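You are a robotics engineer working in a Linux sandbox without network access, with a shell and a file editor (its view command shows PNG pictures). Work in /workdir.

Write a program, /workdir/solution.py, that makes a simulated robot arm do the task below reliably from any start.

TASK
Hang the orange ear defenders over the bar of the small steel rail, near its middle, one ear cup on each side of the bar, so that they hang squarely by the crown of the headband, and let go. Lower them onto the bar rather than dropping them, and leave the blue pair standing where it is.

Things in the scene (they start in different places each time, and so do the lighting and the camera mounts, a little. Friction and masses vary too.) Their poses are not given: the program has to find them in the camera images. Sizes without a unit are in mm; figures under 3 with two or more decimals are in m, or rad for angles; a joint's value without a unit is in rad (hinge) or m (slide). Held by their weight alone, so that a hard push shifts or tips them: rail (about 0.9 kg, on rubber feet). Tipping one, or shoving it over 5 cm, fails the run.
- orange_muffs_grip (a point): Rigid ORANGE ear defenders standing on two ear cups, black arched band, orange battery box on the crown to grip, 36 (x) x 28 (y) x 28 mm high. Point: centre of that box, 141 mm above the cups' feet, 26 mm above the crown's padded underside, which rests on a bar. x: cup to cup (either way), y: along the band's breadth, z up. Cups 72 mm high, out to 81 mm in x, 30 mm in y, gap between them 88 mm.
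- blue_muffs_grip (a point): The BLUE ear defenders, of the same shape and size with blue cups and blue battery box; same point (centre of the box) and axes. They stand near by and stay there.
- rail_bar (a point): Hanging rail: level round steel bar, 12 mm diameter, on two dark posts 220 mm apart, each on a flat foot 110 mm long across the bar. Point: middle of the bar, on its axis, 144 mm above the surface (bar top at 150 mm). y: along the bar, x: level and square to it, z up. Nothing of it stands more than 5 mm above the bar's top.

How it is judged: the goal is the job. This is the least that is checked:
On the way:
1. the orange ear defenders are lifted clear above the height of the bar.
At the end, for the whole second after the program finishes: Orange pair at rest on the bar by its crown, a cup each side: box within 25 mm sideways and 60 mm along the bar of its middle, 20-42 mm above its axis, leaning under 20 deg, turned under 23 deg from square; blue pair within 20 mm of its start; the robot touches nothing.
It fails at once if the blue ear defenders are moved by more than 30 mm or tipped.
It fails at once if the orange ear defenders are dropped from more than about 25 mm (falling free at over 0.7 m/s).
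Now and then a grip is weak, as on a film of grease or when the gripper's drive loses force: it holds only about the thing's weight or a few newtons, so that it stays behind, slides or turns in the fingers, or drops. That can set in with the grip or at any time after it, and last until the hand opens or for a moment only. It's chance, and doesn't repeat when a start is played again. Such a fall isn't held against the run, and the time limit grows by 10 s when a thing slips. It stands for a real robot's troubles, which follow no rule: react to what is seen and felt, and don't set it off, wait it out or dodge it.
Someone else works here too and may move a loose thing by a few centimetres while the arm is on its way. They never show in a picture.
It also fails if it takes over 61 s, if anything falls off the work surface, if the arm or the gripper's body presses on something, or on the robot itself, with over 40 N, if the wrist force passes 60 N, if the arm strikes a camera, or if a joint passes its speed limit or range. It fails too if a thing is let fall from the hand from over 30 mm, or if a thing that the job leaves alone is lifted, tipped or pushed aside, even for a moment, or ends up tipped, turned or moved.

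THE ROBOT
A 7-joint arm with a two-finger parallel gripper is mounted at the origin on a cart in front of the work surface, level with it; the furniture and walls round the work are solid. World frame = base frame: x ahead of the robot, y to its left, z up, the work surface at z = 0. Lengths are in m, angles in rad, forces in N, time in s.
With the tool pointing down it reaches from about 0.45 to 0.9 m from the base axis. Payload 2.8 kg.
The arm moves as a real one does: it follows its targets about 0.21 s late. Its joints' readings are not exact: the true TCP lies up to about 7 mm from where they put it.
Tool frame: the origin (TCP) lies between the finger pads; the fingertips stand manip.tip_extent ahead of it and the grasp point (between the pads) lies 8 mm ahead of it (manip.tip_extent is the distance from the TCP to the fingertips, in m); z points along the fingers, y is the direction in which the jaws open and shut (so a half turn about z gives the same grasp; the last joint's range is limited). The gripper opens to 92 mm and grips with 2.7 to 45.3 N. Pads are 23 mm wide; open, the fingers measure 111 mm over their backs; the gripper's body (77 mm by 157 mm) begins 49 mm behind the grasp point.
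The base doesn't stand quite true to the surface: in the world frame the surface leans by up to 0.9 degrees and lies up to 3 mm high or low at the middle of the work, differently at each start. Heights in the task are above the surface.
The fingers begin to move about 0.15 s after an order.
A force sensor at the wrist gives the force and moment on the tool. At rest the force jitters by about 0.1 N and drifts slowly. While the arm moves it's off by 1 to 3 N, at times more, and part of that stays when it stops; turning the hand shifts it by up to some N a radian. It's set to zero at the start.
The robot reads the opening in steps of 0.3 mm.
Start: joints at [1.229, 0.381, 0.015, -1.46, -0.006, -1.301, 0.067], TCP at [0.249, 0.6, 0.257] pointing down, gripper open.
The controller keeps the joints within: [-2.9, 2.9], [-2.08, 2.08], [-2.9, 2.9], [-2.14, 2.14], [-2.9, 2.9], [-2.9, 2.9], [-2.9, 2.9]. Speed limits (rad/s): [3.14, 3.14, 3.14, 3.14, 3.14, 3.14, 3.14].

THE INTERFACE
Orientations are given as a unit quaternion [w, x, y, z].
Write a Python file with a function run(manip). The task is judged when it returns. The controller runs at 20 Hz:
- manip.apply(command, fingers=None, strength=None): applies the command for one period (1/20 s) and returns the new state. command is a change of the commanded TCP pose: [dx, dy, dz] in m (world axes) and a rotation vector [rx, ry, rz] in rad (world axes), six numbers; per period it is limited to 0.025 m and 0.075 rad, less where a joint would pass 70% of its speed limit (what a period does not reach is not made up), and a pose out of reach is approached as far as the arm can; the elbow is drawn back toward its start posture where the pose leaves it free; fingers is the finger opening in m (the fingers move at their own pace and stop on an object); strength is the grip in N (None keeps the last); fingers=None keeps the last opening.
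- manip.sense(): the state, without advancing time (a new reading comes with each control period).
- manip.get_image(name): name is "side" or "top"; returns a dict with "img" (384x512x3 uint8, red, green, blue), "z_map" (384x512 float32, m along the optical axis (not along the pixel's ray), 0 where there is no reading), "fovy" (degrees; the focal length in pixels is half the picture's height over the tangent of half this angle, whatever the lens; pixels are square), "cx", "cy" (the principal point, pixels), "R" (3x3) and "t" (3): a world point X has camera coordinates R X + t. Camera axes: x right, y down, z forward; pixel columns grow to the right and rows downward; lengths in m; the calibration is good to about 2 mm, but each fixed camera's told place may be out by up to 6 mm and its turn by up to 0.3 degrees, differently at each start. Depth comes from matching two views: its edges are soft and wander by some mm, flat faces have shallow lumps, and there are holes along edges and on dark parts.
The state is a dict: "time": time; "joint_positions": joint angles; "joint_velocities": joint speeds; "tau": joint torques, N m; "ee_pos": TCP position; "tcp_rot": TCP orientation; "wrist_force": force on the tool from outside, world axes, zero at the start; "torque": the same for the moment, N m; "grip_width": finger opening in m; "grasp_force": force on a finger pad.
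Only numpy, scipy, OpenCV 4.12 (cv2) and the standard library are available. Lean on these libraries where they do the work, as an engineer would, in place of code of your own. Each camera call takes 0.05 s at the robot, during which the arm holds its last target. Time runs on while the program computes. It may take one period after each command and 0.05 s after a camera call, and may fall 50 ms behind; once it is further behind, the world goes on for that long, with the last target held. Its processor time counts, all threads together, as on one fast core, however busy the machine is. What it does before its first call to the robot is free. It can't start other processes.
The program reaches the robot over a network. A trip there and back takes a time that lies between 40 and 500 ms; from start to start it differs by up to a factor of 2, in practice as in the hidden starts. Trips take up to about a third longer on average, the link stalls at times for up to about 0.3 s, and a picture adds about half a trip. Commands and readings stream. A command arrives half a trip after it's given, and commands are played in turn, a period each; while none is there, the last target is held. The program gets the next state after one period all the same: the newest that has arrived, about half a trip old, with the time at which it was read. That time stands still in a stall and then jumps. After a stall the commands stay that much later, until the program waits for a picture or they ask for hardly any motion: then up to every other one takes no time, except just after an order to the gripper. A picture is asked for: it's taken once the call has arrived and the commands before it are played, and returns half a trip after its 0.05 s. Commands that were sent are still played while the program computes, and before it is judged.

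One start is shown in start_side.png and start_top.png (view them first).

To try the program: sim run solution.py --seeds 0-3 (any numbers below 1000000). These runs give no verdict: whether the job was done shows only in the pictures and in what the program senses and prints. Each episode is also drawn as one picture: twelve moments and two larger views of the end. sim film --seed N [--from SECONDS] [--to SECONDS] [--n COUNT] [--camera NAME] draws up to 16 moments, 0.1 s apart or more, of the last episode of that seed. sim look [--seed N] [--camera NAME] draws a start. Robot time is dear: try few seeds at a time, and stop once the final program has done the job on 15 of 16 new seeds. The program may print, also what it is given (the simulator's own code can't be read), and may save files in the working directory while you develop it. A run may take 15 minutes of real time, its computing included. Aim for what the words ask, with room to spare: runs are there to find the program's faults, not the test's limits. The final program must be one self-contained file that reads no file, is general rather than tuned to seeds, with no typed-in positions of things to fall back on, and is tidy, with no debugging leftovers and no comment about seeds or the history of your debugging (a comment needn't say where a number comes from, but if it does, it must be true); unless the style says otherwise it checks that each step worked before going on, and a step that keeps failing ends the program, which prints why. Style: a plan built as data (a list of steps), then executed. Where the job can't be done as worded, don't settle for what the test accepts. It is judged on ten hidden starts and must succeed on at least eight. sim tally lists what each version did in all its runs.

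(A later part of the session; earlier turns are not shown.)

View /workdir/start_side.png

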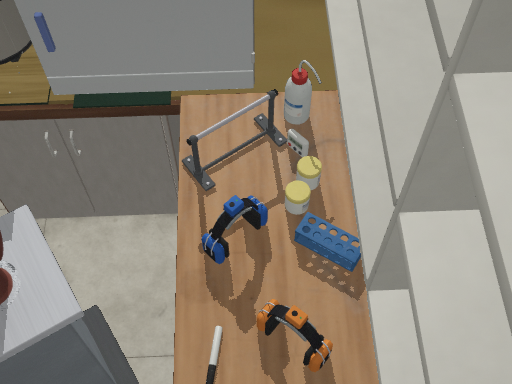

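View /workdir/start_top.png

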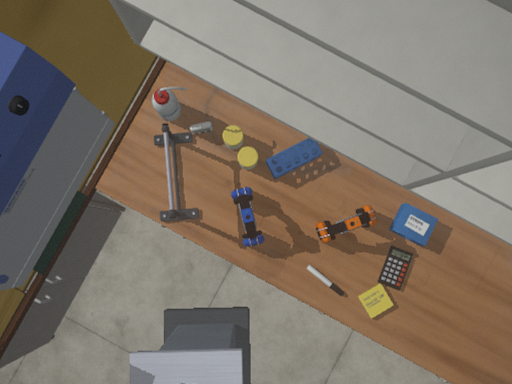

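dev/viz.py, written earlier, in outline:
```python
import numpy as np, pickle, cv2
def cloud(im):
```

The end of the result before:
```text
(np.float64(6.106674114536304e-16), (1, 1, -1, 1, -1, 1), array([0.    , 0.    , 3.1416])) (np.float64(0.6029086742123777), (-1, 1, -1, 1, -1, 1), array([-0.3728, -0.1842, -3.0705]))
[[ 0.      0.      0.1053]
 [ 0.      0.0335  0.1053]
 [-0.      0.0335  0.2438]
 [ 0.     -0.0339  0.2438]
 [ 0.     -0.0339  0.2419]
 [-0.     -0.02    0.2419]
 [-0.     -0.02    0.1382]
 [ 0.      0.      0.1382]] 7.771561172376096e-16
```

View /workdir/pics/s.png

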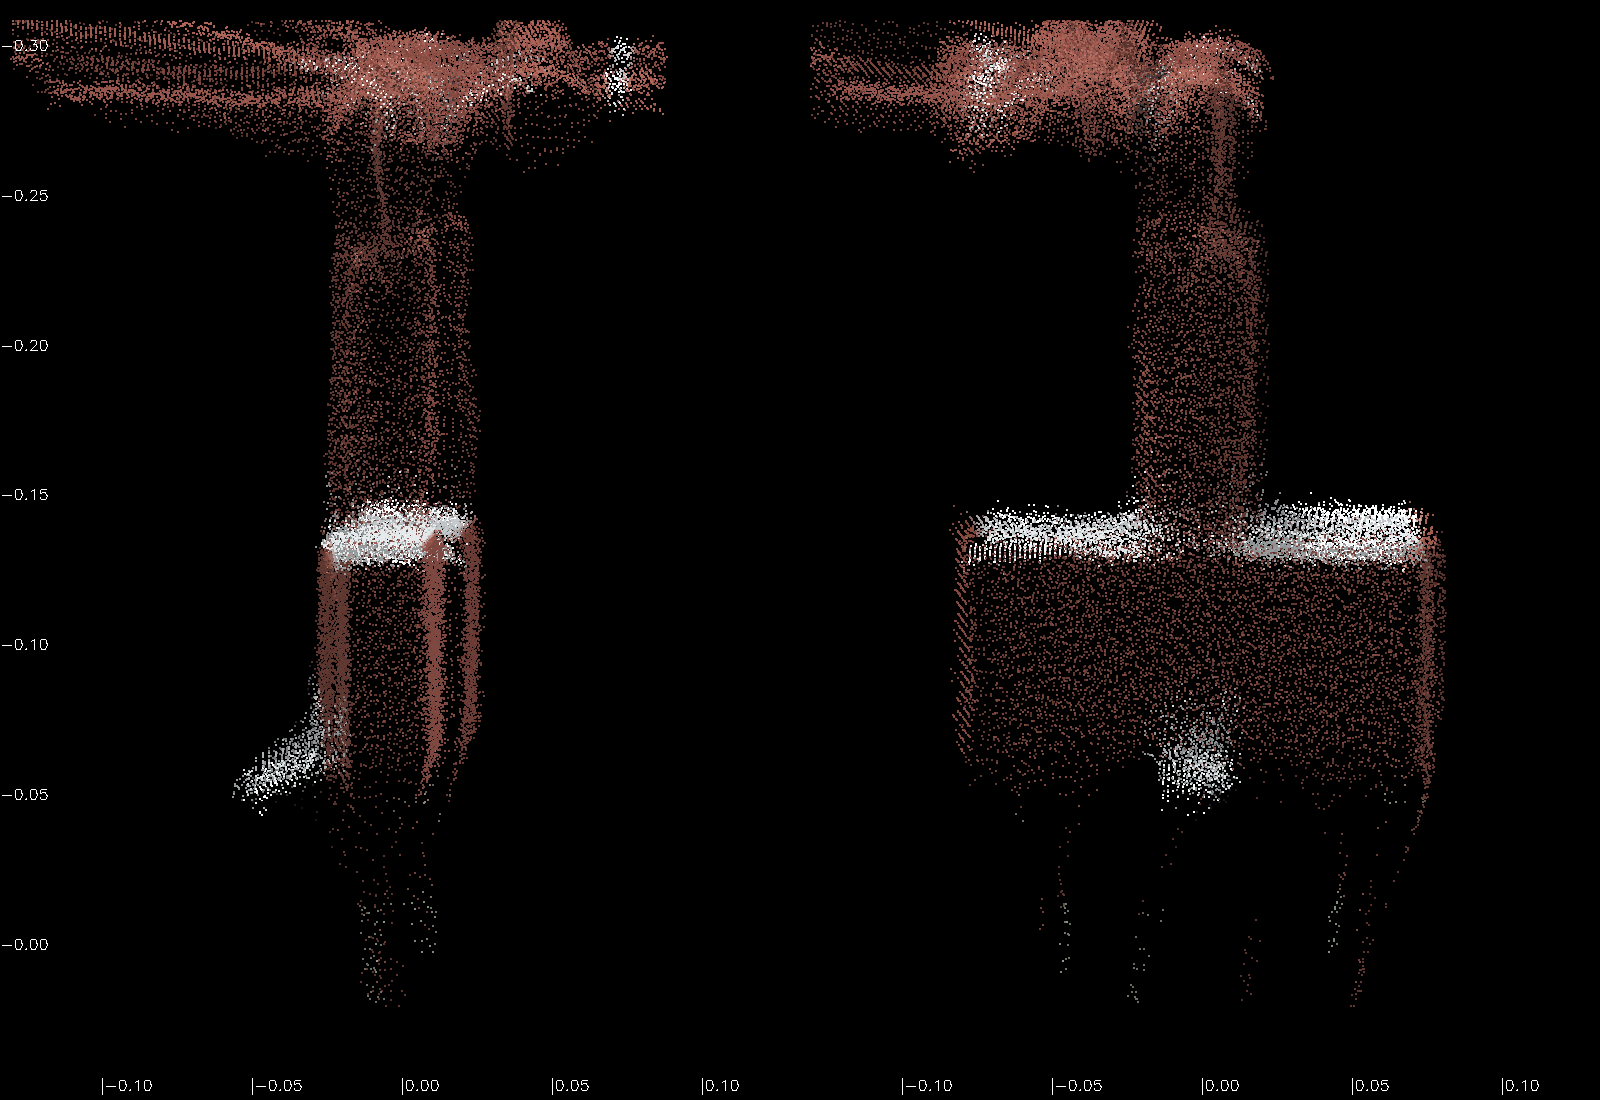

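```bash
cd /workdir; cat > dev/v4.py <<'E'
import numpy as np, pickle, cv2
from viz import *
rows=[]
for k in range(6):
    d=pickle.load(open('data/c%02d.pkl'%k,'rb')); row=[]
    for n,im in d['im'][:2]:
        P,ok=cloud(im); hsv=cv2.cvtColor(im['img'],cv2.COLOR_RGB2HSV)
        m=(hsv[...,0]>6)&(hsv[...,0]<19)&(hsv[...,1]>185)&(hsv[...,2]>60)&ok&(P[...,2]>.12)&(P[...,2]<.17)
        v,u=np.median(np.argwhere(m),0).astype(int)
        tb=ok&(abs(P[...,2])<.012)&(hsv[...,0]>6)&(hsv[...,0]<19)
        print(k,n,np.median(P[m],0).round(3),'box',np.percentile(hsv[m],[10,50,90],axis=0).T.tolist(),'wood',np.percentile(hsv[tb],[1,50,99],axis=0).T.tolist(), np.median(P[tb][:,2]).round(4))
        pad=lambda a:cv2.copyMakeBorder(a,60,60,60,60,0)[v+20:v+110,u+15:u+105]
        row+= [pad(im['img'][...,::-1]),pad(cv2.applyColorMap(hsv[...,1],cv2.COLORMAP_TURBO))]
    rows.append(np.hstack(row))
cv2.imwrite('pics/v.png',cv2.resize(np.vstack(rows[:4]),None,fx=5,fy=5,interpolation=cv2.INTER_NEAREST))
E
python3 dev/v4.py
```

View /workdir/pics/v.png

```text
0 top [ 0.519 -0.458  0.149] box [[12.0, 12.0, 13.0], [194.4, 204.0, 214.0], [143.6, 217.0, 225.0]] wood [[11.0, 13.0, 14.0], [96.0, 128.0, 138.0], [98.0, 135.0, 145.0]] -0.0023
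0 side [ 0.511 -0.465  0.142] box [[11.0, 12.0, 12.0], [188.3, 195.0, 201.0], [106.0, 114.5, 184.7]] wood [[13.0, 14.0, 15.0], [50.0, 114.0, 127.0], [72.0, 153.0, 162.0]] -0.0046
1 top [ 0.494 -0.419  0.154] box [[12.0, 13.0, 14.0], [206.0, 223.0, 234.0], [154.0, 200.0, 209.0]] wood [[12.0, 13.0, 15.0], [103.0, 134.0, 145.0], [75.0, 141.0, 156.0]] 0.0033
1 side [ 0.484 -0.426  0.138] box [[12.0, 12.0, 13.0], [188.0, 193.0, 196.3], [112.7, 119.0, 157.99999999999997]] wood [[13.0, 15.0, 15.0], [80.0, 109.0, 125.0], [92.0, 172.0, 183.0]] -0.0001
2 top [ 0.507 -0.45   0.149] box [[12.700000000000001, 13.0, 14.0], [206.0, 217.0, 225.0], [120.9, 193.0, 204.0]] wood [[12.0, 13.0, 15.0], [101.0, 138.0, 149.0], [75.0, 134.0, 144.0]] 0.0013
2 side [ 0.502 -0.468  0.138] box [[12.0, 12.0, 13.0], [186.8, 193.0, 199.0], [117.6, 128.0, 190.2]] wood [[13.0, 14.0, 15.0], [54.0, 120.0, 131.0], [92.0, 162.0, 171.0]] -0.006
3 top [ 0.512 -0.398  0.157] box [[12.0, 13.0, 14.0], [198.0, 213.0, 221.5], [141.0, 200.5, 217.5]] wood [[10.0, 13.0, 15.0], [5.0, 129.0, 140.0], [92.92000000000002, 136.0, 193.0]] 0.0055
3 side [ 0.496 -0.408  0.136] box [[12.0, 12.0, 13.0], [188.0, 192.0, 196.3], [119.0, 122.5, 167.5]] wood [[13.0, 14.0, 15.0], [3.0, 111.0, 124.0], [84.0, 157.0, 199.0]] -0.0038
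4 top [ 0.527 -0.424  0.146] box [[14.8, 17.0, 18.0], [190.0, 202.0, 216.0], [121.8, 175.0, 181.0]] wood [[12.0, 13.0, 14.0], [100.0, 133.0, 144.0], [92.0, 151.0, 163.0]] -0.0018
4 side [ 0.516 -0.43   0.15 ] box [[12.0, 12.0, 13.0], [186.0, 188.0, 191.5], [99.0, 101.0, 163.0]] wood [[8.0, 14.0, 15.0], [6.0, 115.0, 129.0], [68.0, 160.0, 183.0]] -0.0011
5 top [ 0.469 -0.224  0.15 ] box [[14.9, 17.0, 18.0], [187.0, 194.0, 208.1], [138.3, 174.0, 178.0]] wood [[12.0, 13.0, 14.0], [38.0, 138.0, 149.0], [77.0, 149.0, 160.0]] -0.0047
5 side [ 0.452 -0.236  0.143] box [[11.0, 11.0, 12.0], [190.0, 200.5, 208.0], [95.0, 108.0, 193.5]] wood [[13.0, 14.0, 16.0], [19.0, 118.0, 131.0], [88.61000000000001, 178.0, 188.0]] 0.001
```

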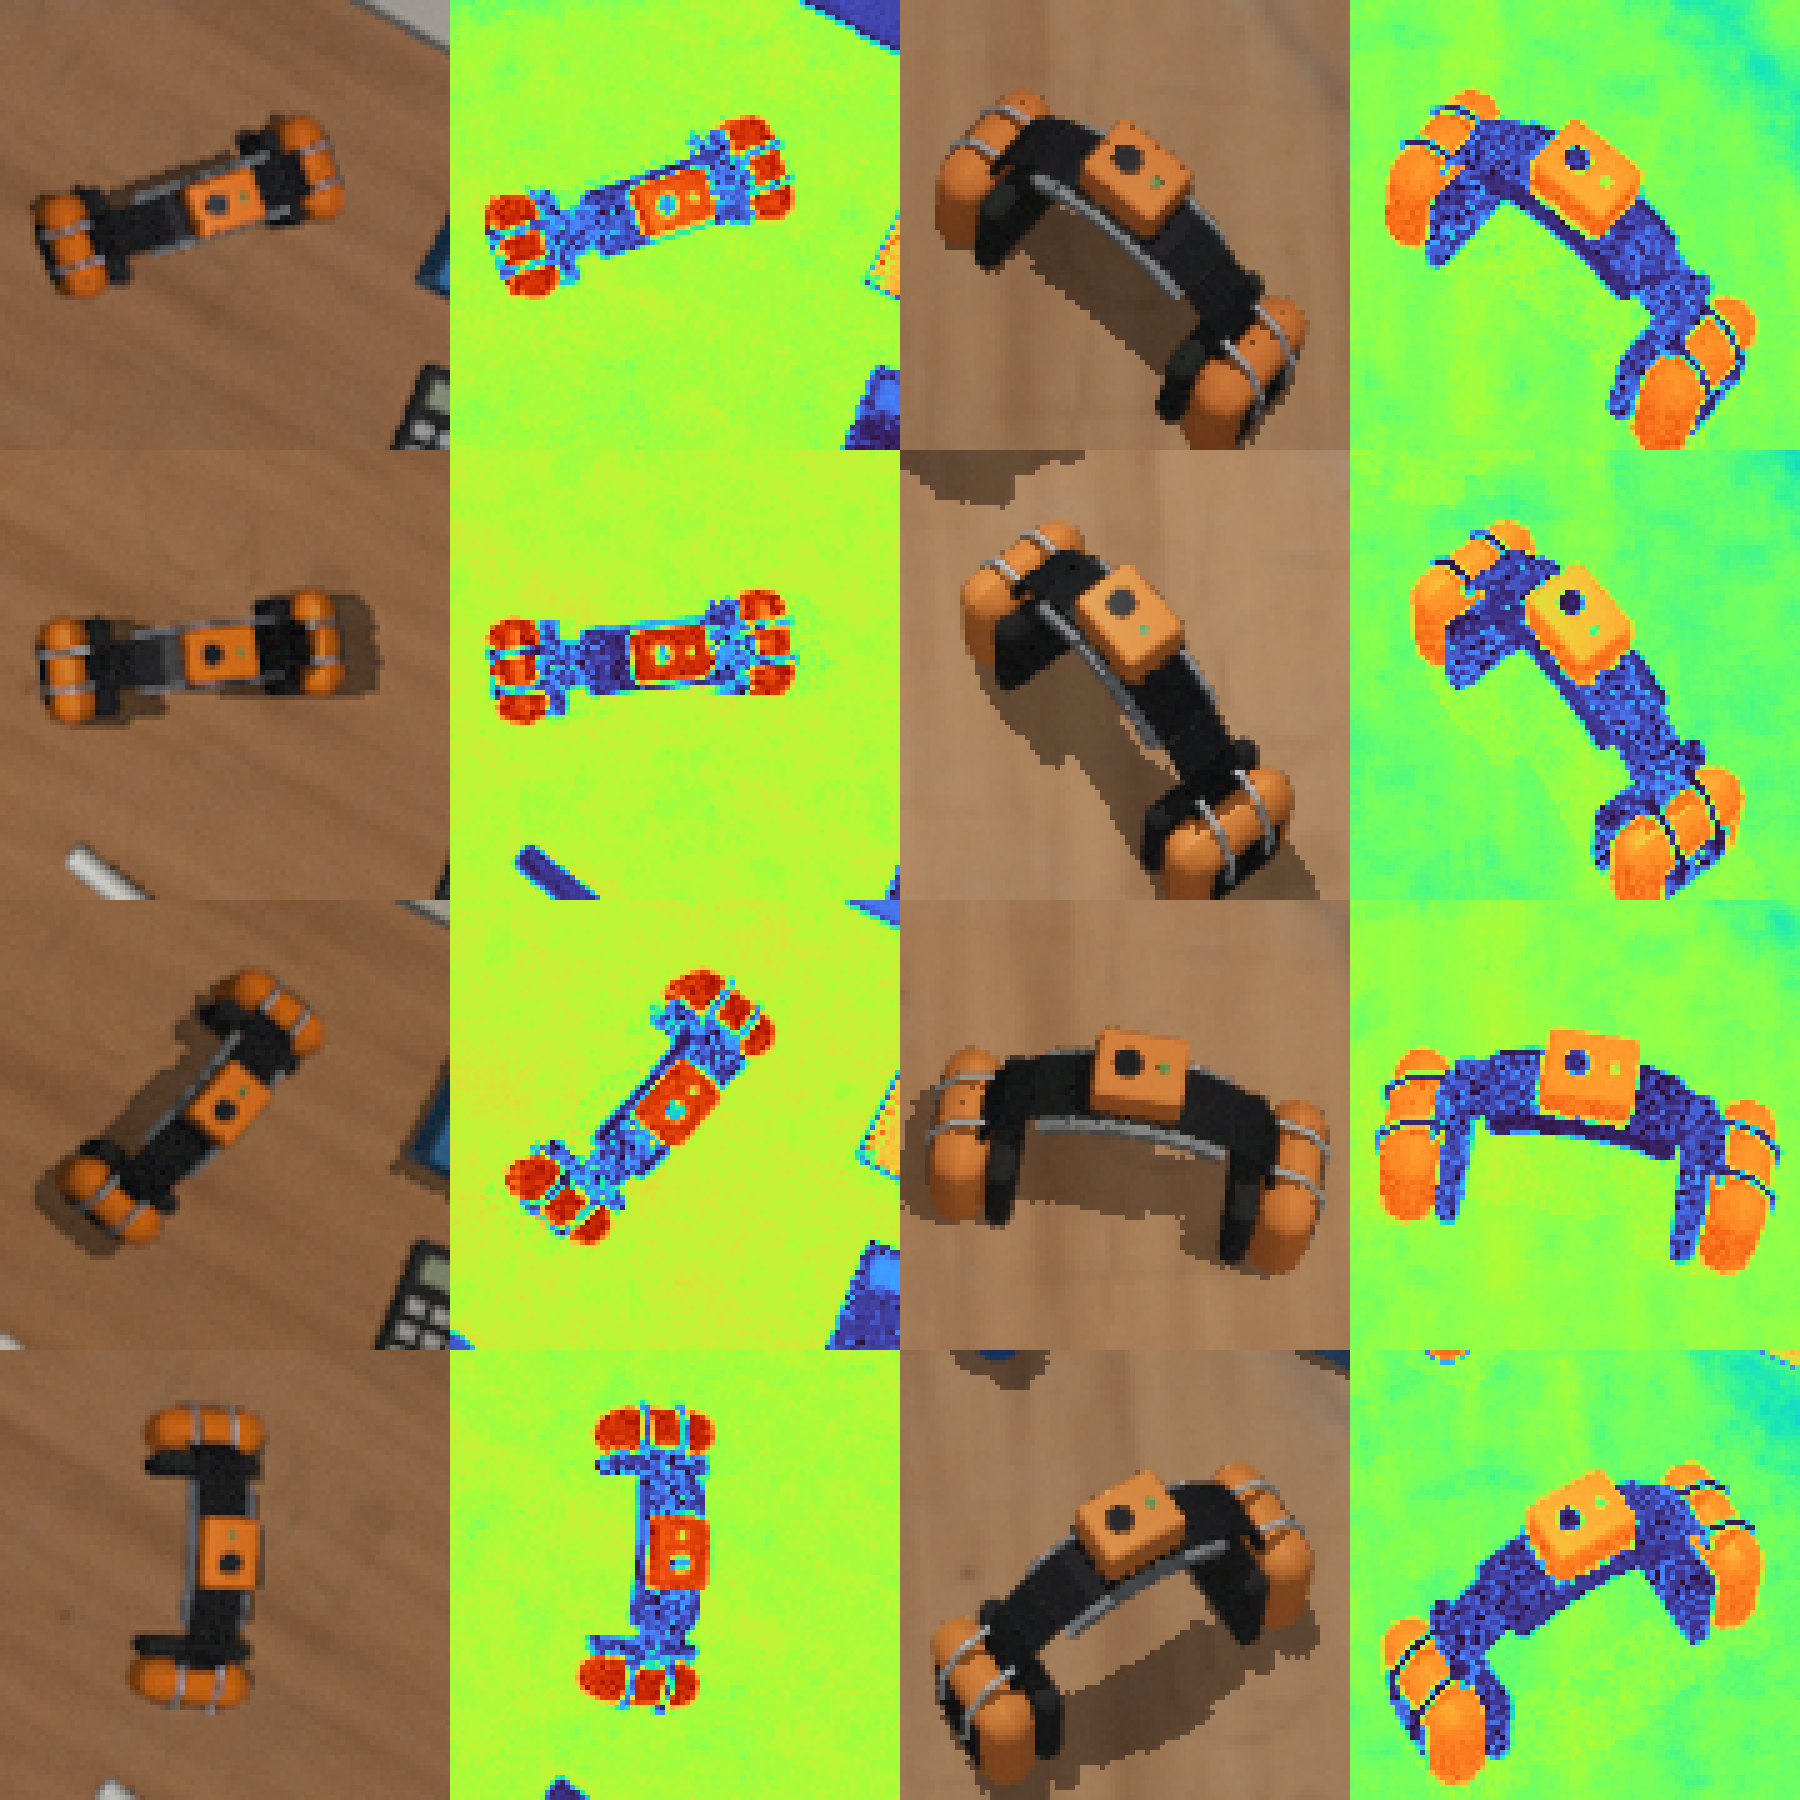

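```bash
cd /workdir; cat > dev/p1.py <<'E'
import numpy as np, pickle, cv2, time
from scipy.spatial.transform import Rotation as Ro
from scipy.optimize import least_squares
from scipy.cluster.vq import kmeans2
np.set_printoptions(precision=4,suppress=True,linewidth=200)
class View:
    def __init__(s,im):
        z=im['z_map']; h,w=z.shape; f=h/2/np.tan(np.radians(im['fovy'])/2)
        v,u=np.mgrid[:h,:w]; s.im=im; s.f=f
        s.rays=np.stack([(u-im['cx'])/f,(v-im['cy'])/f,np.ones((h,w))],-1)@im['R']
        s.eye=-im['R'].T@im['t']; s.z=z; s.P=s.eye+s.rays*z[...,None]; s.ok=z>0
        s.hsv=cv2.cvtColor(im['img'],cv2.COLOR_RGB2HSV)
        m=s.ok&(abs(s.P[...,2])<.025); p=s.P[m][::7]; A=np.c_[p[:,:2],np.ones(len(p))]; k=np.ones(len(p),bool)
        for tol in .012,.008,.006,.006:
            c=np.linalg.lstsq(A[k],p[k,2],rcond=None)[0]; k=abs(A@c-p[:,2])<tol
        s.c=c; s.h=s.P[...,2]-s.P[...,:2]@c[:2]-c[2]
        s.wood=np.median(s.hsv[m],0)
        H,S,V=s.hsv.transpose(2,0,1)
        s.orange=(H>=8)&(H<=21)&(S>s.wood[1]+40)&(V>40)
    def proj(s,p):
        c=p@s.im['R'].T+s.im['t']; return c[...,:2]/c[...,2:]*s.f+[s.im['cx'],s.im['cy']]
def sdf(p,parts):
    d=[]
    for c,h,r in parts:
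        q=abs(p-c)-h+r
        d.append(np.linalg.norm(np.maximum(q,0),axis=-1)+np.minimum(q.max(-1),0)-r)
    return np.min(d,0)
def parts(x=.068,hx=.011,hy=.030,hz=.036,z=-.105,r=.010,b=0):
    return [(np.zeros(3),np.array([.018,.014,.014])+b,.002)]+[(np.array([g*x,0,z]),np.array([hx,hy,hz]),r) for g in(1,-1)]
def fit(v,mask,p,R,par,n=4,margin=.001):
    z=v.z[mask]; rays=v.rays[mask]; P=v.P[mask]
    inner=cv2.erode(mask.astype(np.uint8),np.ones((3,3)))[mask]>0
    D=P[inner]
    for it in range(n):
        L=(P[:,None]+rays[:,None]*np.arange(-.03,.036,.003)[:,None]-p)@R
        A=L[np.arange(len(L)),sdf(L,par).argmin(1)]; B=(D-p)@R
        def res(x):
            r=Ro.from_rotvec(x[3:]*10).as_matrix()
            return np.r_[np.maximum(sdf((A-x[:3])@r,par)+margin,0)/.0015,sdf((B-x[:3])@r,par)/.005]
        o=least_squares(res,np.zeros(6),loss='soft_l1',max_nfev=5,x_scale=.01)
        p=p+R@o.x[:3]; R=R@Ro.from_rotvec(o.x[3:]*10).as_matrix()
    return p,R,o.cost/len(z),(P-p)@R
if __name__=='__main__':
    out=np.zeros((700,1500,3),np.uint8); tiles=[]
    for k in range(6):
        d=pickle.load(open('data/c%02d.pkl'%k,'rb'))
        for j,(n,im) in enumerate(d['im']):
            v=View(im); m=v.orange&v.ok&(v.h>.012)&(v.h<.17)
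            c=np.median(v.P[m&(v.h>.12)],0); m&=np.linalg.norm(v.P-c,axis=-1)<.18
            q=v.P[m&(v.h<.09)][:,:2]; a=np.linalg.svd(q-q.mean(0),full_matrices=False)[2][0]
            R=Ro.from_euler('z',np.arctan(a[1]/a[0])).as_matrix()
            t=time.time(); p,R,cost,L=fit(v,m,c-[0,0,.008],R,parts())
            print(k,n,p,'h %.4f'%(p[2]-v.c@[p[0],p[1],1]),Ro.from_matrix(R).as_euler('ZYX',degrees=True).round(1),'%.2f %d %.2fs'%(cost,m.sum(),time.time()-t),'s %.3f'%(p[:2]@[.862,-.507]),v.c)
            mm=v.ok&(v.h>.012)&(np.linalg.norm(v.P-p,axis=-1)<.17)&(m|(v.hsv[...,1]<80)); L=(v.P[mm]-p)@R; col=np.clip(im['img'][mm][:,::-1]*1.3+30,0,255)
            kk=(abs(L[:,1])<.06)&(abs(L[:,0])<.1)&(L[:,2]<.03);L=L[kk];col=col[kk]
            for o,i,jj,o2 in (380,0,2,100),(1100,0,1,300):
                out[np.clip((-L[:,jj]*3500+o2).astype(int),0,699),(L[:,i]*3500+o).astype(int)]=col
            if j<2 and k<4:
                g=np.stack(np.meshgrid(*[np.arange(-40,40,.2)]*2),-1)+v.proj(p-R[:,2]*.06).round()
                t=cv2.remap(im['img'][...,::-1].copy(),g.astype(np.float32),None,cv2.INTER_NEAREST)
                r=cv2.remap(v.rays.astype(np.float32),g.astype(np.float32),None,cv2.INTER_LINEAR)
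                z0=(im['R']@p+im['t'])[2]
                s=np.min([sdf((v.eye+r*z-p)@R,parts()) for z in np.arange(z0-.04,z0+.17,.004)],0)
                cv2.drawContours(t,cv2.findContours((s<0).astype(np.uint8),cv2.RETR_LIST,cv2.CHAIN_APPROX_NONE)[0],-1,(0,255,0)); tiles.append(t)
    cv2.imwrite('pics/s.png',np.vstack([cv2.copyMakeBorder(cv2.dilate(out,np.ones((2,2))),0,0,0,100,0),np.hstack(tiles[:4]),np.hstack(tiles[4:])]))
E
python3 dev/p1.py
```

View /workdir/pics/s.png

```text
0 top [ 0.5199 -0.4603  0.1383] h 0.1401 [-72.8   0.1   0.5] 0.13 413 0.13s s 0.681 [ 0.0142 -0.0001 -0.0093]
0 side [ 0.5225 -0.4553  0.136 ] h 0.1411 [-73.1   0.6   2.3] 0.06 825 0.17s s 0.681 [ 0.0158 -0.0015 -0.014 ]
0 top [ 0.5179 -0.4605  0.1388] h 0.1404 [-72.3  -0.3   1.6] 0.09 409 0.10s s 0.680 [ 0.0139 -0.0001 -0.0089]
0 side [ 0.5229 -0.4546  0.1351] h 0.1403 [-72.    0.1   1.2] 0.06 838 0.17s s 0.681 [ 0.0155 -0.0006 -0.0136]
1 top [ 0.4926 -0.4178  0.1432] h 0.1388 [-84.5   0.8   1.2] 0.09 420 0.09s s 0.636 [0.0057 0.0119 0.0066]
1 side [ 0.4967 -0.4095  0.1372] h 0.1400 [-84.8   0.6  -0.3] 0.12 873 0.16s s 0.636 [ 0.0076  0.0146 -0.0006]
1 top [ 0.493  -0.4182  0.1428] h 0.1386 [-84.9   0.4   0.5] 0.09 395 0.10s s 0.637 [0.0061 0.0114 0.006 ]
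1 side [ 0.4957 -0.411   0.1381] h 0.1409 [-84.9   1.3  -0.2] 0.06 847 0.15s s 0.636 [ 0.0072  0.0146 -0.0004]
2 top [ 0.5058 -0.4522  0.1389] h 0.1382 [-41.7   0.5  -0.8] 0.09 427 0.09s s 0.665 [-0.013   0.002   0.0082]
2 side [ 0.5124 -0.4593  0.1349] h 0.1408 [-42.7   0.2  -0.9] 0.06 843 0.17s s 0.675 [-0.0143 -0.0008  0.001 ]
2 top [ 0.5056 -0.4518  0.141 ] h 0.1403 [-42.8   0.6  -0.4] 0.09 429 0.11s s 0.665 [-0.013   0.002   0.0081]
2 side [ 0.5126 -0.4597  0.1351] h 0.1409 [-42.8   0.4  -0.5] 0.08 843 0.17s s 0.675 [-0.0148 -0.0007  0.0015]
3 top [ 0.5109 -0.4004  0.1458] h 0.1396 [-4.2 -0.   0.2] 0.08 450 0.15s s 0.643 [-0.0008  0.0089  0.0102]
3 side [ 0.506  -0.3941  0.1349] h 0.1403 [-4.1  0.4  0. ] 0.10 848 0.17s s 0.636 [-0.0038  0.013   0.0017]
3 top [ 0.5108 -0.4021  0.1454] h 0.1391 [-3.1 -0.   1.1] 0.09 439 0.12s s 0.644 [-0.0006  0.0084  0.01  ]
3 side [ 0.5058 -0.3945  0.1353] h 0.1408 [-4.6  0.4 -0.3] 0.06 843 0.17s s 0.636 [-0.0029  0.0126  0.0009]
4 top [ 0.5253 -0.4239  0.1377] h 0.1400 [-71.8   0.2  -0.2] 0.07 403 0.09s s 0.668 [-0.0099 -0.0027  0.0018]
4 side [ 0.5307 -0.4243  0.1395] h 0.1408 [-71.6   0.7   0.3] 0.07 782 0.16s s 0.673 [-0.0107  0.0014  0.0049]
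4 top [ 0.5239 -0.4243  0.1367] h 0.1392 [-71.8   0.2   0. ] 0.07 393 0.09s s 0.667 [-0.0113 -0.0021  0.0026]
4 side [ 0.5311 -0.4233  0.1394] h 0.1408 [-71.   -0.   -0.5] 0.07 817 0.17s s 0.672 [-0.0106  0.0018  0.005 ]
5 top [ 0.4634 -0.2218  0.1369] h 0.1402 [-86.2   0.2   0.2] 0.08 356 0.09s s 0.512 [-0.0013  0.0133  0.0002]
5 side [ 0.4635 -0.2202  0.1409] h 0.1395 [-87.    0.3   0.4] 0.37 728 0.15s s 0.511 [-0.0002  0.0147  0.0047]
5 top [ 0.4634 -0.2221  0.1375] h 0.1408 [-86.5   0.3  -0.5] 0.10 352 0.10s s 0.512 [-0.0013  0.0132  0.0002]
5 side [ 0.4633 -0.2205  0.1405] h 0.1392 [-85.8   1.1   0.2] 0.07 698 0.17s s 0.511 [0.0003 0.0151 0.0046]
```

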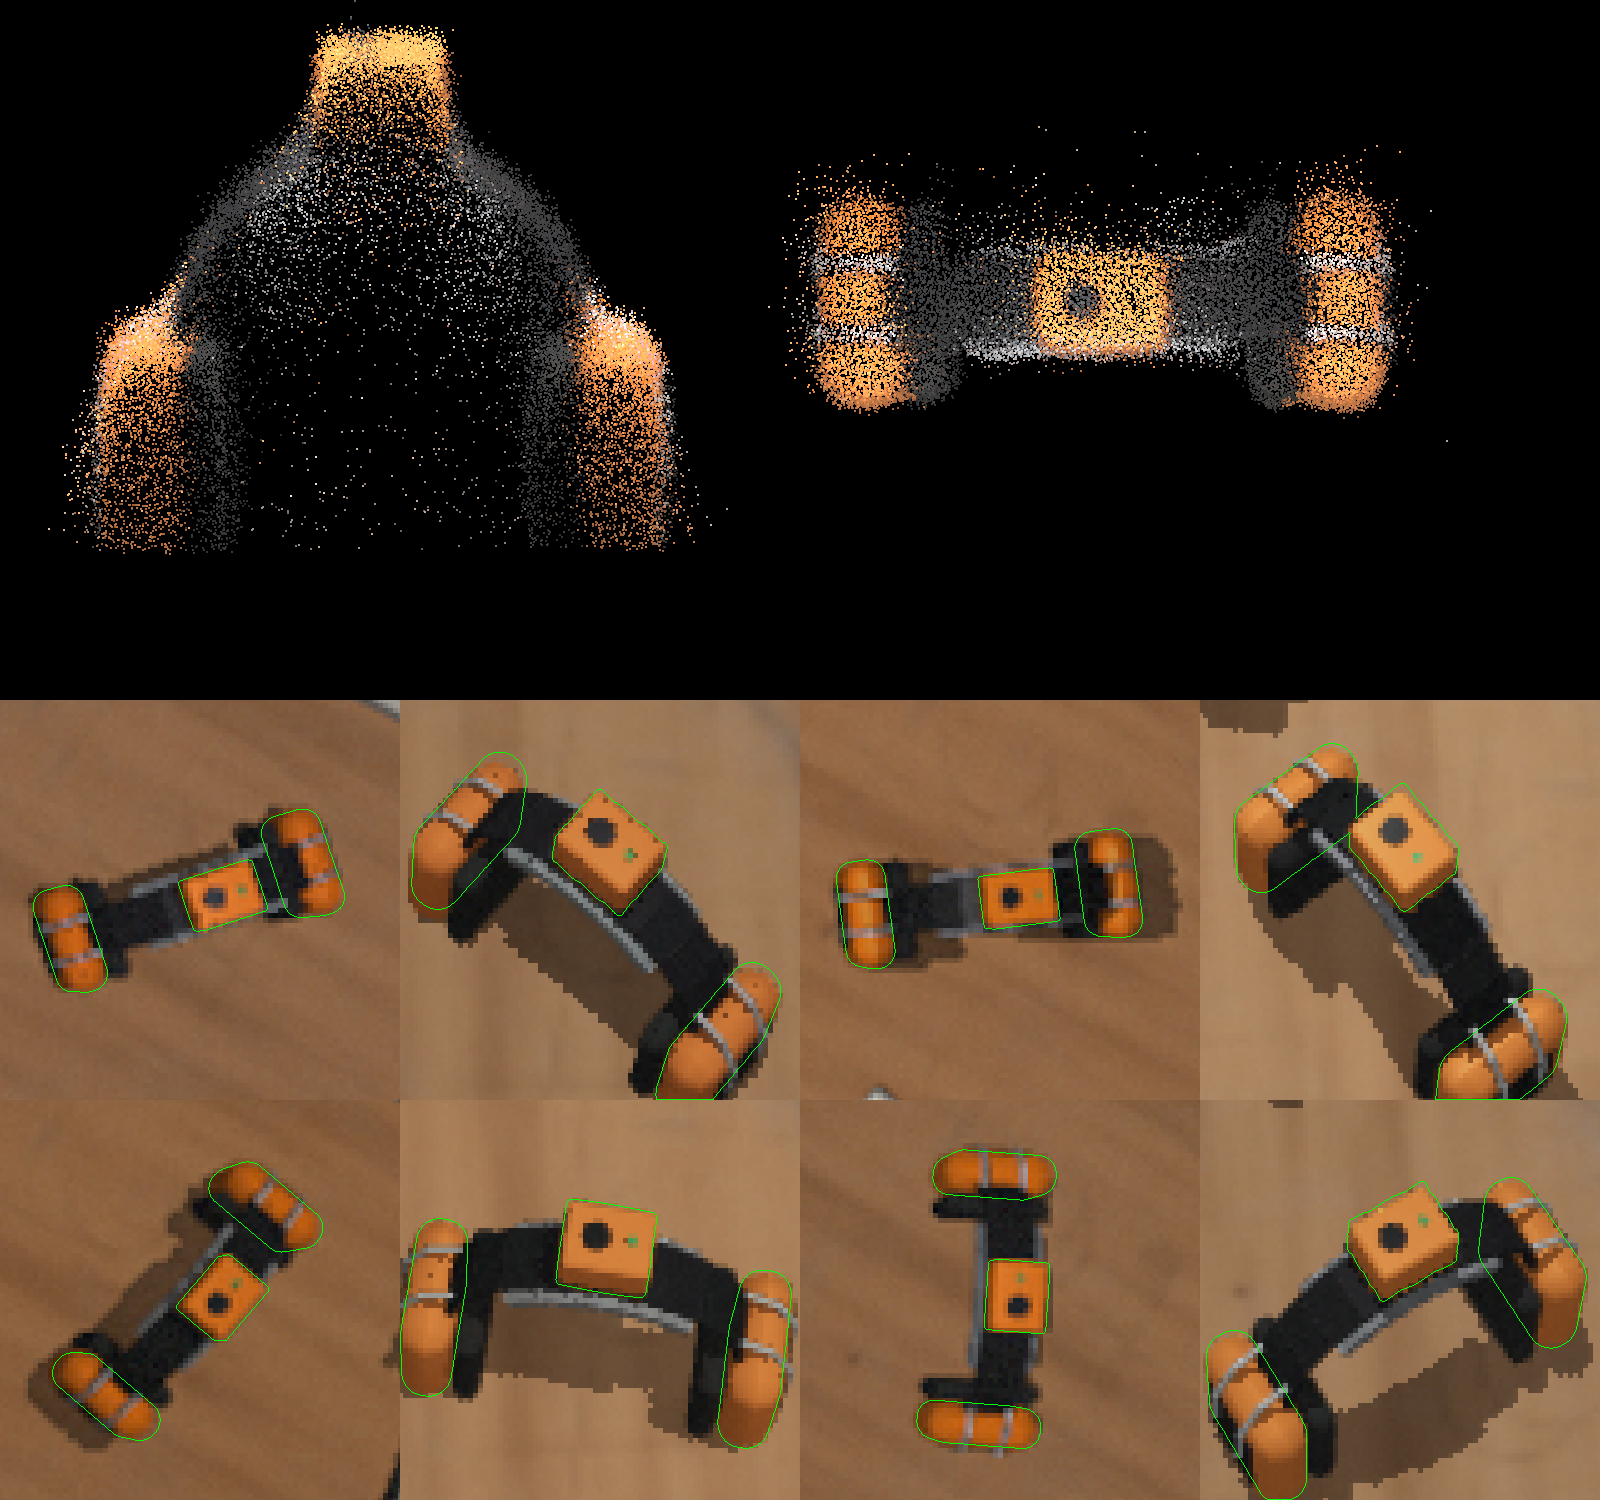

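```bash
cd /workdir; cat > dev/p2.py <<'E'
from p1 import *
def rail(v):
    S=v.hsv[...,1]
    onplane=lambda h:(v.eye+v.rays*((h-(v.eye[2]-v.c@[*v.eye[:2],1]))/(v.rays[...,2]-v.rays[...,:2]@v.c[:2]))[...,None])
    F=onplane(.144)
    m=v.ok&(v.h>.10)&(v.h<.165)&(S<70)
    q=F[m][:,:2]
    best=None; rng=np.random.default_rng(0)
    from scipy.spatial import cKDTree
    allq=F[v.ok&(v.h>.10)&(v.h<.2)][:,:2]
    n,lab=cv2.connectedComponents(cv2.dilate(m.astype(np.uint8),np.ones((5,5))))
    out=[]
    for i in range(1,n):
        q=F[m&(lab==i)][:,:2]
        if len(q)<60: continue
        c=q.mean(0); a=np.linalg.svd(q-c,full_matrices=False)[2]; l=(q-c)@a.T
        if .19<np.ptp(l[:,0])<.3 and l[:,1].std()<.01:
            c=c+a[0]*(l[:,0].max()+l[:,0].min())/2
            res=[(c,np.degrees(np.arctan(a[0,1]/a[0,0])),np.ptp(l[:,0]),len(q))]
            d=a[0]
            for it in range(3):
                l=(F[...,:2]-c)@np.array([d,[-d[1],d[0]]]).T
                k=(abs(l[...,0])<.09)&(abs(l[...,1])<.009)&(S<v.wood[1]*.55)&(v.hsv[...,2]>55)
                b,a0=np.polyfit(l[k][:,0],l[k][:,1],1); nn=np.array([-d[1],d[0]]); c=c+nn*a0; d=d+b*nn; d/=np.linalg.norm(d)
            res.append((c,np.degrees(np.arctan(d[1]/d[0])),a0,k.sum())); out.append((res,c,d,k))
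    return out
if __name__=='__main__':
  tiles=[]
  for k in range(6):
    d=pickle.load(open('data/c%02d.pkl'%k,'rb'))
    for j,(n,im) in enumerate(d['im']):
        v=View(im); o=rail(v); print(k,n,[[ (x[0],round(x[1],1),round(x[2],3),x[3]) for x in r[0]] for r in o])
        if j<2 and o:
            _,c,a,km=o[0]; p=np.r_[c,v.c@[*c,1]+.144]; c0=v.proj(p).round()
            g=(np.stack(np.meshgrid(*[np.arange(-56,56,.25)]*2),-1)+c0).astype(np.float32)
            t=cv2.remap(im['img'][...,::-1].copy(),g,None,cv2.INTER_NEAREST)
            e=[((v.proj(p+s*.11*np.r_[a,v.c[:2]@a])-c0+56)*4).astype(int) for s in(1,-1)]
            cv2.line(t,e[0],e[1],(0,255,0)); tiles.append(t)
  while len(tiles)<12: tiles.append(tiles[0]*0)
  cv2.imwrite('pics/s.png',np.vstack([np.hstack(tiles[i:i+4]) for i in(0,4,8)]))
  log,ims=pickle.load(open('data/explore.pkl','rb'))
  for a,b,s in ims:
    Rt=Ro.from_quat(s['tcp_rot'],scalar_first=True).as_matrix()
    for n,im in ('top',a),('side',b):
        v=View(im); L=(v.P-s['ee_pos'])@Rt
        m=v.ok&(v.hsv[...,1]<60)&(abs(L[...,0])<.04)&(abs(L[...,1])<.095)&(abs(L[...,2]+.137)<.02)
        if m.sum()<50: continue
        z=np.median(L[cv2.erode(m.astype(np.uint8),np.ones((5,5)))>0][:,2])
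        e=(v.eye-s['ee_pos'])@Rt; r=v.rays[m]@Rt; q=e+r*((z-e[2])/r[:,2])[:,None]
        lo,hi=np.percentile(q,[1,99],axis=0)
        print(n,m.sum(),'size',(hi-lo)[:2],'z',z.round(4),'shift',Rt@((lo+hi)/2+[0,0,.137]),v.c@[*s['ee_pos'][:2],1])
E
python3 dev/p2.py
```

View /workdir/pics/s.png

```text
0 top [[(array([0.6223, 0.0175]), np.float64(25.6), np.float64(0.247), 352), (array([0.6226, 0.0168]), np.float64(27.1), np.float64(0.0), np.int64(399))]]
0 side [[(array([0.6241, 0.0151]), np.float64(25.9), np.float64(0.256), 359), (array([0.6227, 0.0181]), np.float64(26.0), np.float64(-0.0), np.int64(358))]]
0 top [[(array([0.6211, 0.0171]), np.float64(26.6), np.float64(0.245), 342), (array([0.6215, 0.0164]), np.float64(27.2), np.float64(0.0), np.int64(398))]]
0 side [[(array([0.6224, 0.0144]), np.float64(26.7), np.float64(0.257), 371), (array([0.621 , 0.0172]), np.float64(26.0), np.float64(-0.0), np.int64(360))]]
1 top [[(array([0.6374, 0.0252]), np.float64(5.9), np.float64(0.247), 358), (array([0.6373, 0.0259]), np.float64(6.5), np.float64(-0.0), np.int64(327))]]
1 side [[(array([0.6393, 0.0307]), np.float64(6.9), np.float64(0.251), 450), (array([0.6391, 0.0328]), np.float64(6.7), np.float64(0.0), np.int64(378))]]
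1 top [[(array([0.6371, 0.0249]), np.float64(6.0), np.float64(0.246), 358), (array([0.6371, 0.0257]), np.float64(6.4), np.float64(-0.0), np.int64(324))]]
1 side [[(array([0.6368, 0.0297]), np.float64(6.6), np.float64(0.249), 427), (array([0.6364, 0.0325]), np.float64(6.7), np.float64(-0.0), np.int64(378))]]
2 top [[(array([0.6453, 0.0663]), np.float64(40.9), np.float64(0.246), 368), (array([0.6468, 0.0646]), np.float64(41.6), np.float64(0.0), np.int64(459))]]
2 side [[(array([0.6502, 0.0531]), np.float64(41.2), np.float64(0.263), 342), (array([0.6483, 0.0552]), np.float64(41.2), np.float64(-0.0), np.int64(362))]]
2 top [[(array([0.6468, 0.0674]), np.float64(40.7), np.float64(0.246), 368), (array([0.6482, 0.0658]), np.float64(41.7), np.float64(0.0), np.int64(457))]]
2 side [[(array([0.6523, 0.0571]), np.float64(40.5), np.float64(0.266), 364), (array([0.6515, 0.0581]), np.float64(41.2), np.float64(-0.0), np.int64(364))]]
3 top [[(array([0.6598, 0.0217]), np.float64(3.7), np.float64(0.244), 355), (array([0.6597, 0.0235]), np.float64(3.5), np.float64(-0.0), np.int64(357))]]
3 side [[(array([0.6537, 0.0247]), np.float64(3.6), np.float64(0.25), 421), (array([0.6534, 0.029 ]), np.float64(3.5), np.float64(0.0), np.int64(379))]]
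3 top [[(array([0.6587, 0.0212]), np.float64(3.8), np.float64(0.247), 371), (array([0.6586, 0.0233]), np.float64(3.2), np.float64(-0.0), np.int64(357))]]
3 side [[(array([0.6546, 0.0248]), np.float64(3.0), np.float64(0.252), 402), (array([0.6544, 0.0292]), np.float64(3.5), np.float64(-0.0), np.int64(379))]]
4 top []
4 side [[(array([0.6734, 0.0373]), np.float64(6.3), np.float64(0.251), 387), (array([0.6732, 0.0398]), np.float64(6.2), np.float64(0.0), np.int64(355))]]
4 top []
4 side [[(array([0.6689, 0.0368]), np.float64(5.8), np.float64(0.248), 392), (array([0.6686, 0.0393]), np.float64(6.2), np.float64(-0.0), np.int64(356))]]
5 top [[(array([0.6679, 0.0506]), np.float64(14.7), np.float64(0.245), 338), (array([0.6675, 0.0522]), np.float64(14.5), np.float64(-0.0), np.int64(327))]]
5 side [[(array([0.6616, 0.0497]), np.float64(14.5), np.float64(0.251), 397), (array([0.6606, 0.0536]), np.float64(14.8), np.float64(-0.0), np.int64(352))]]
5 top [[(array([0.6681, 0.0515]), np.float64(14.1), np.float64(0.244), 339), (array([0.6679, 0.0523]), np.float64(14.4), np.float64(-0.0), np.int64(330))]]
5 side [[(array([0.665 , 0.0517]), np.float64(15.1), np.float64(0.252), 392), (array([0.6642, 0.0544]), np.float64(15.0), np.float64(-0.0), np.int64(352))]]
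top 445 size [0.0376 0.0519] z -0.1453 shift [-0.0102 -0.0417  0.0085] 0.008006606710914015
side 725 size [0.0393 0.1391] z -0.1343 shift [-0.0043  0.0023 -0.0027] -0.0027333575864626506
top 541 size [0.0385 0.1443] z -0.1431 shift [0.0032 0.0033 0.0061] 0.006409176367078147
side 1334 size [0.0372 0.1429] z -0.1334 shift [-0.0038  0.0038 -0.0036] -0.0047190243719130815
top 636 size [0.0355 0.1199] z -0.1432 shift [ 0.0022 -0.013   0.0063] 0.009924650907831251
side 520 size [0.0371 0.1079] z -0.1347 shift [-0.0038 -0.0153 -0.0022] -0.0009287603178178619
top 442 size [0.0389 0.0694] z -0.1413 shift [0.0032 0.0258 0.0271] 0.008838459979445696
side 879 size [0.0378 0.1198] z -0.133 shift [-0.0044 -0.0088 -0.0126] -0.0018498156381586452
top 760 size [0.0376 0.1444] z -0.1411 shift [ 0.0002 -0.0002  0.0055] 0.00874943819458612
side 954 size [0.0366 0.143 ] z -0.1387 shift [-0.0068  0.0032 -0.0034] -0.0017731232323374702
```

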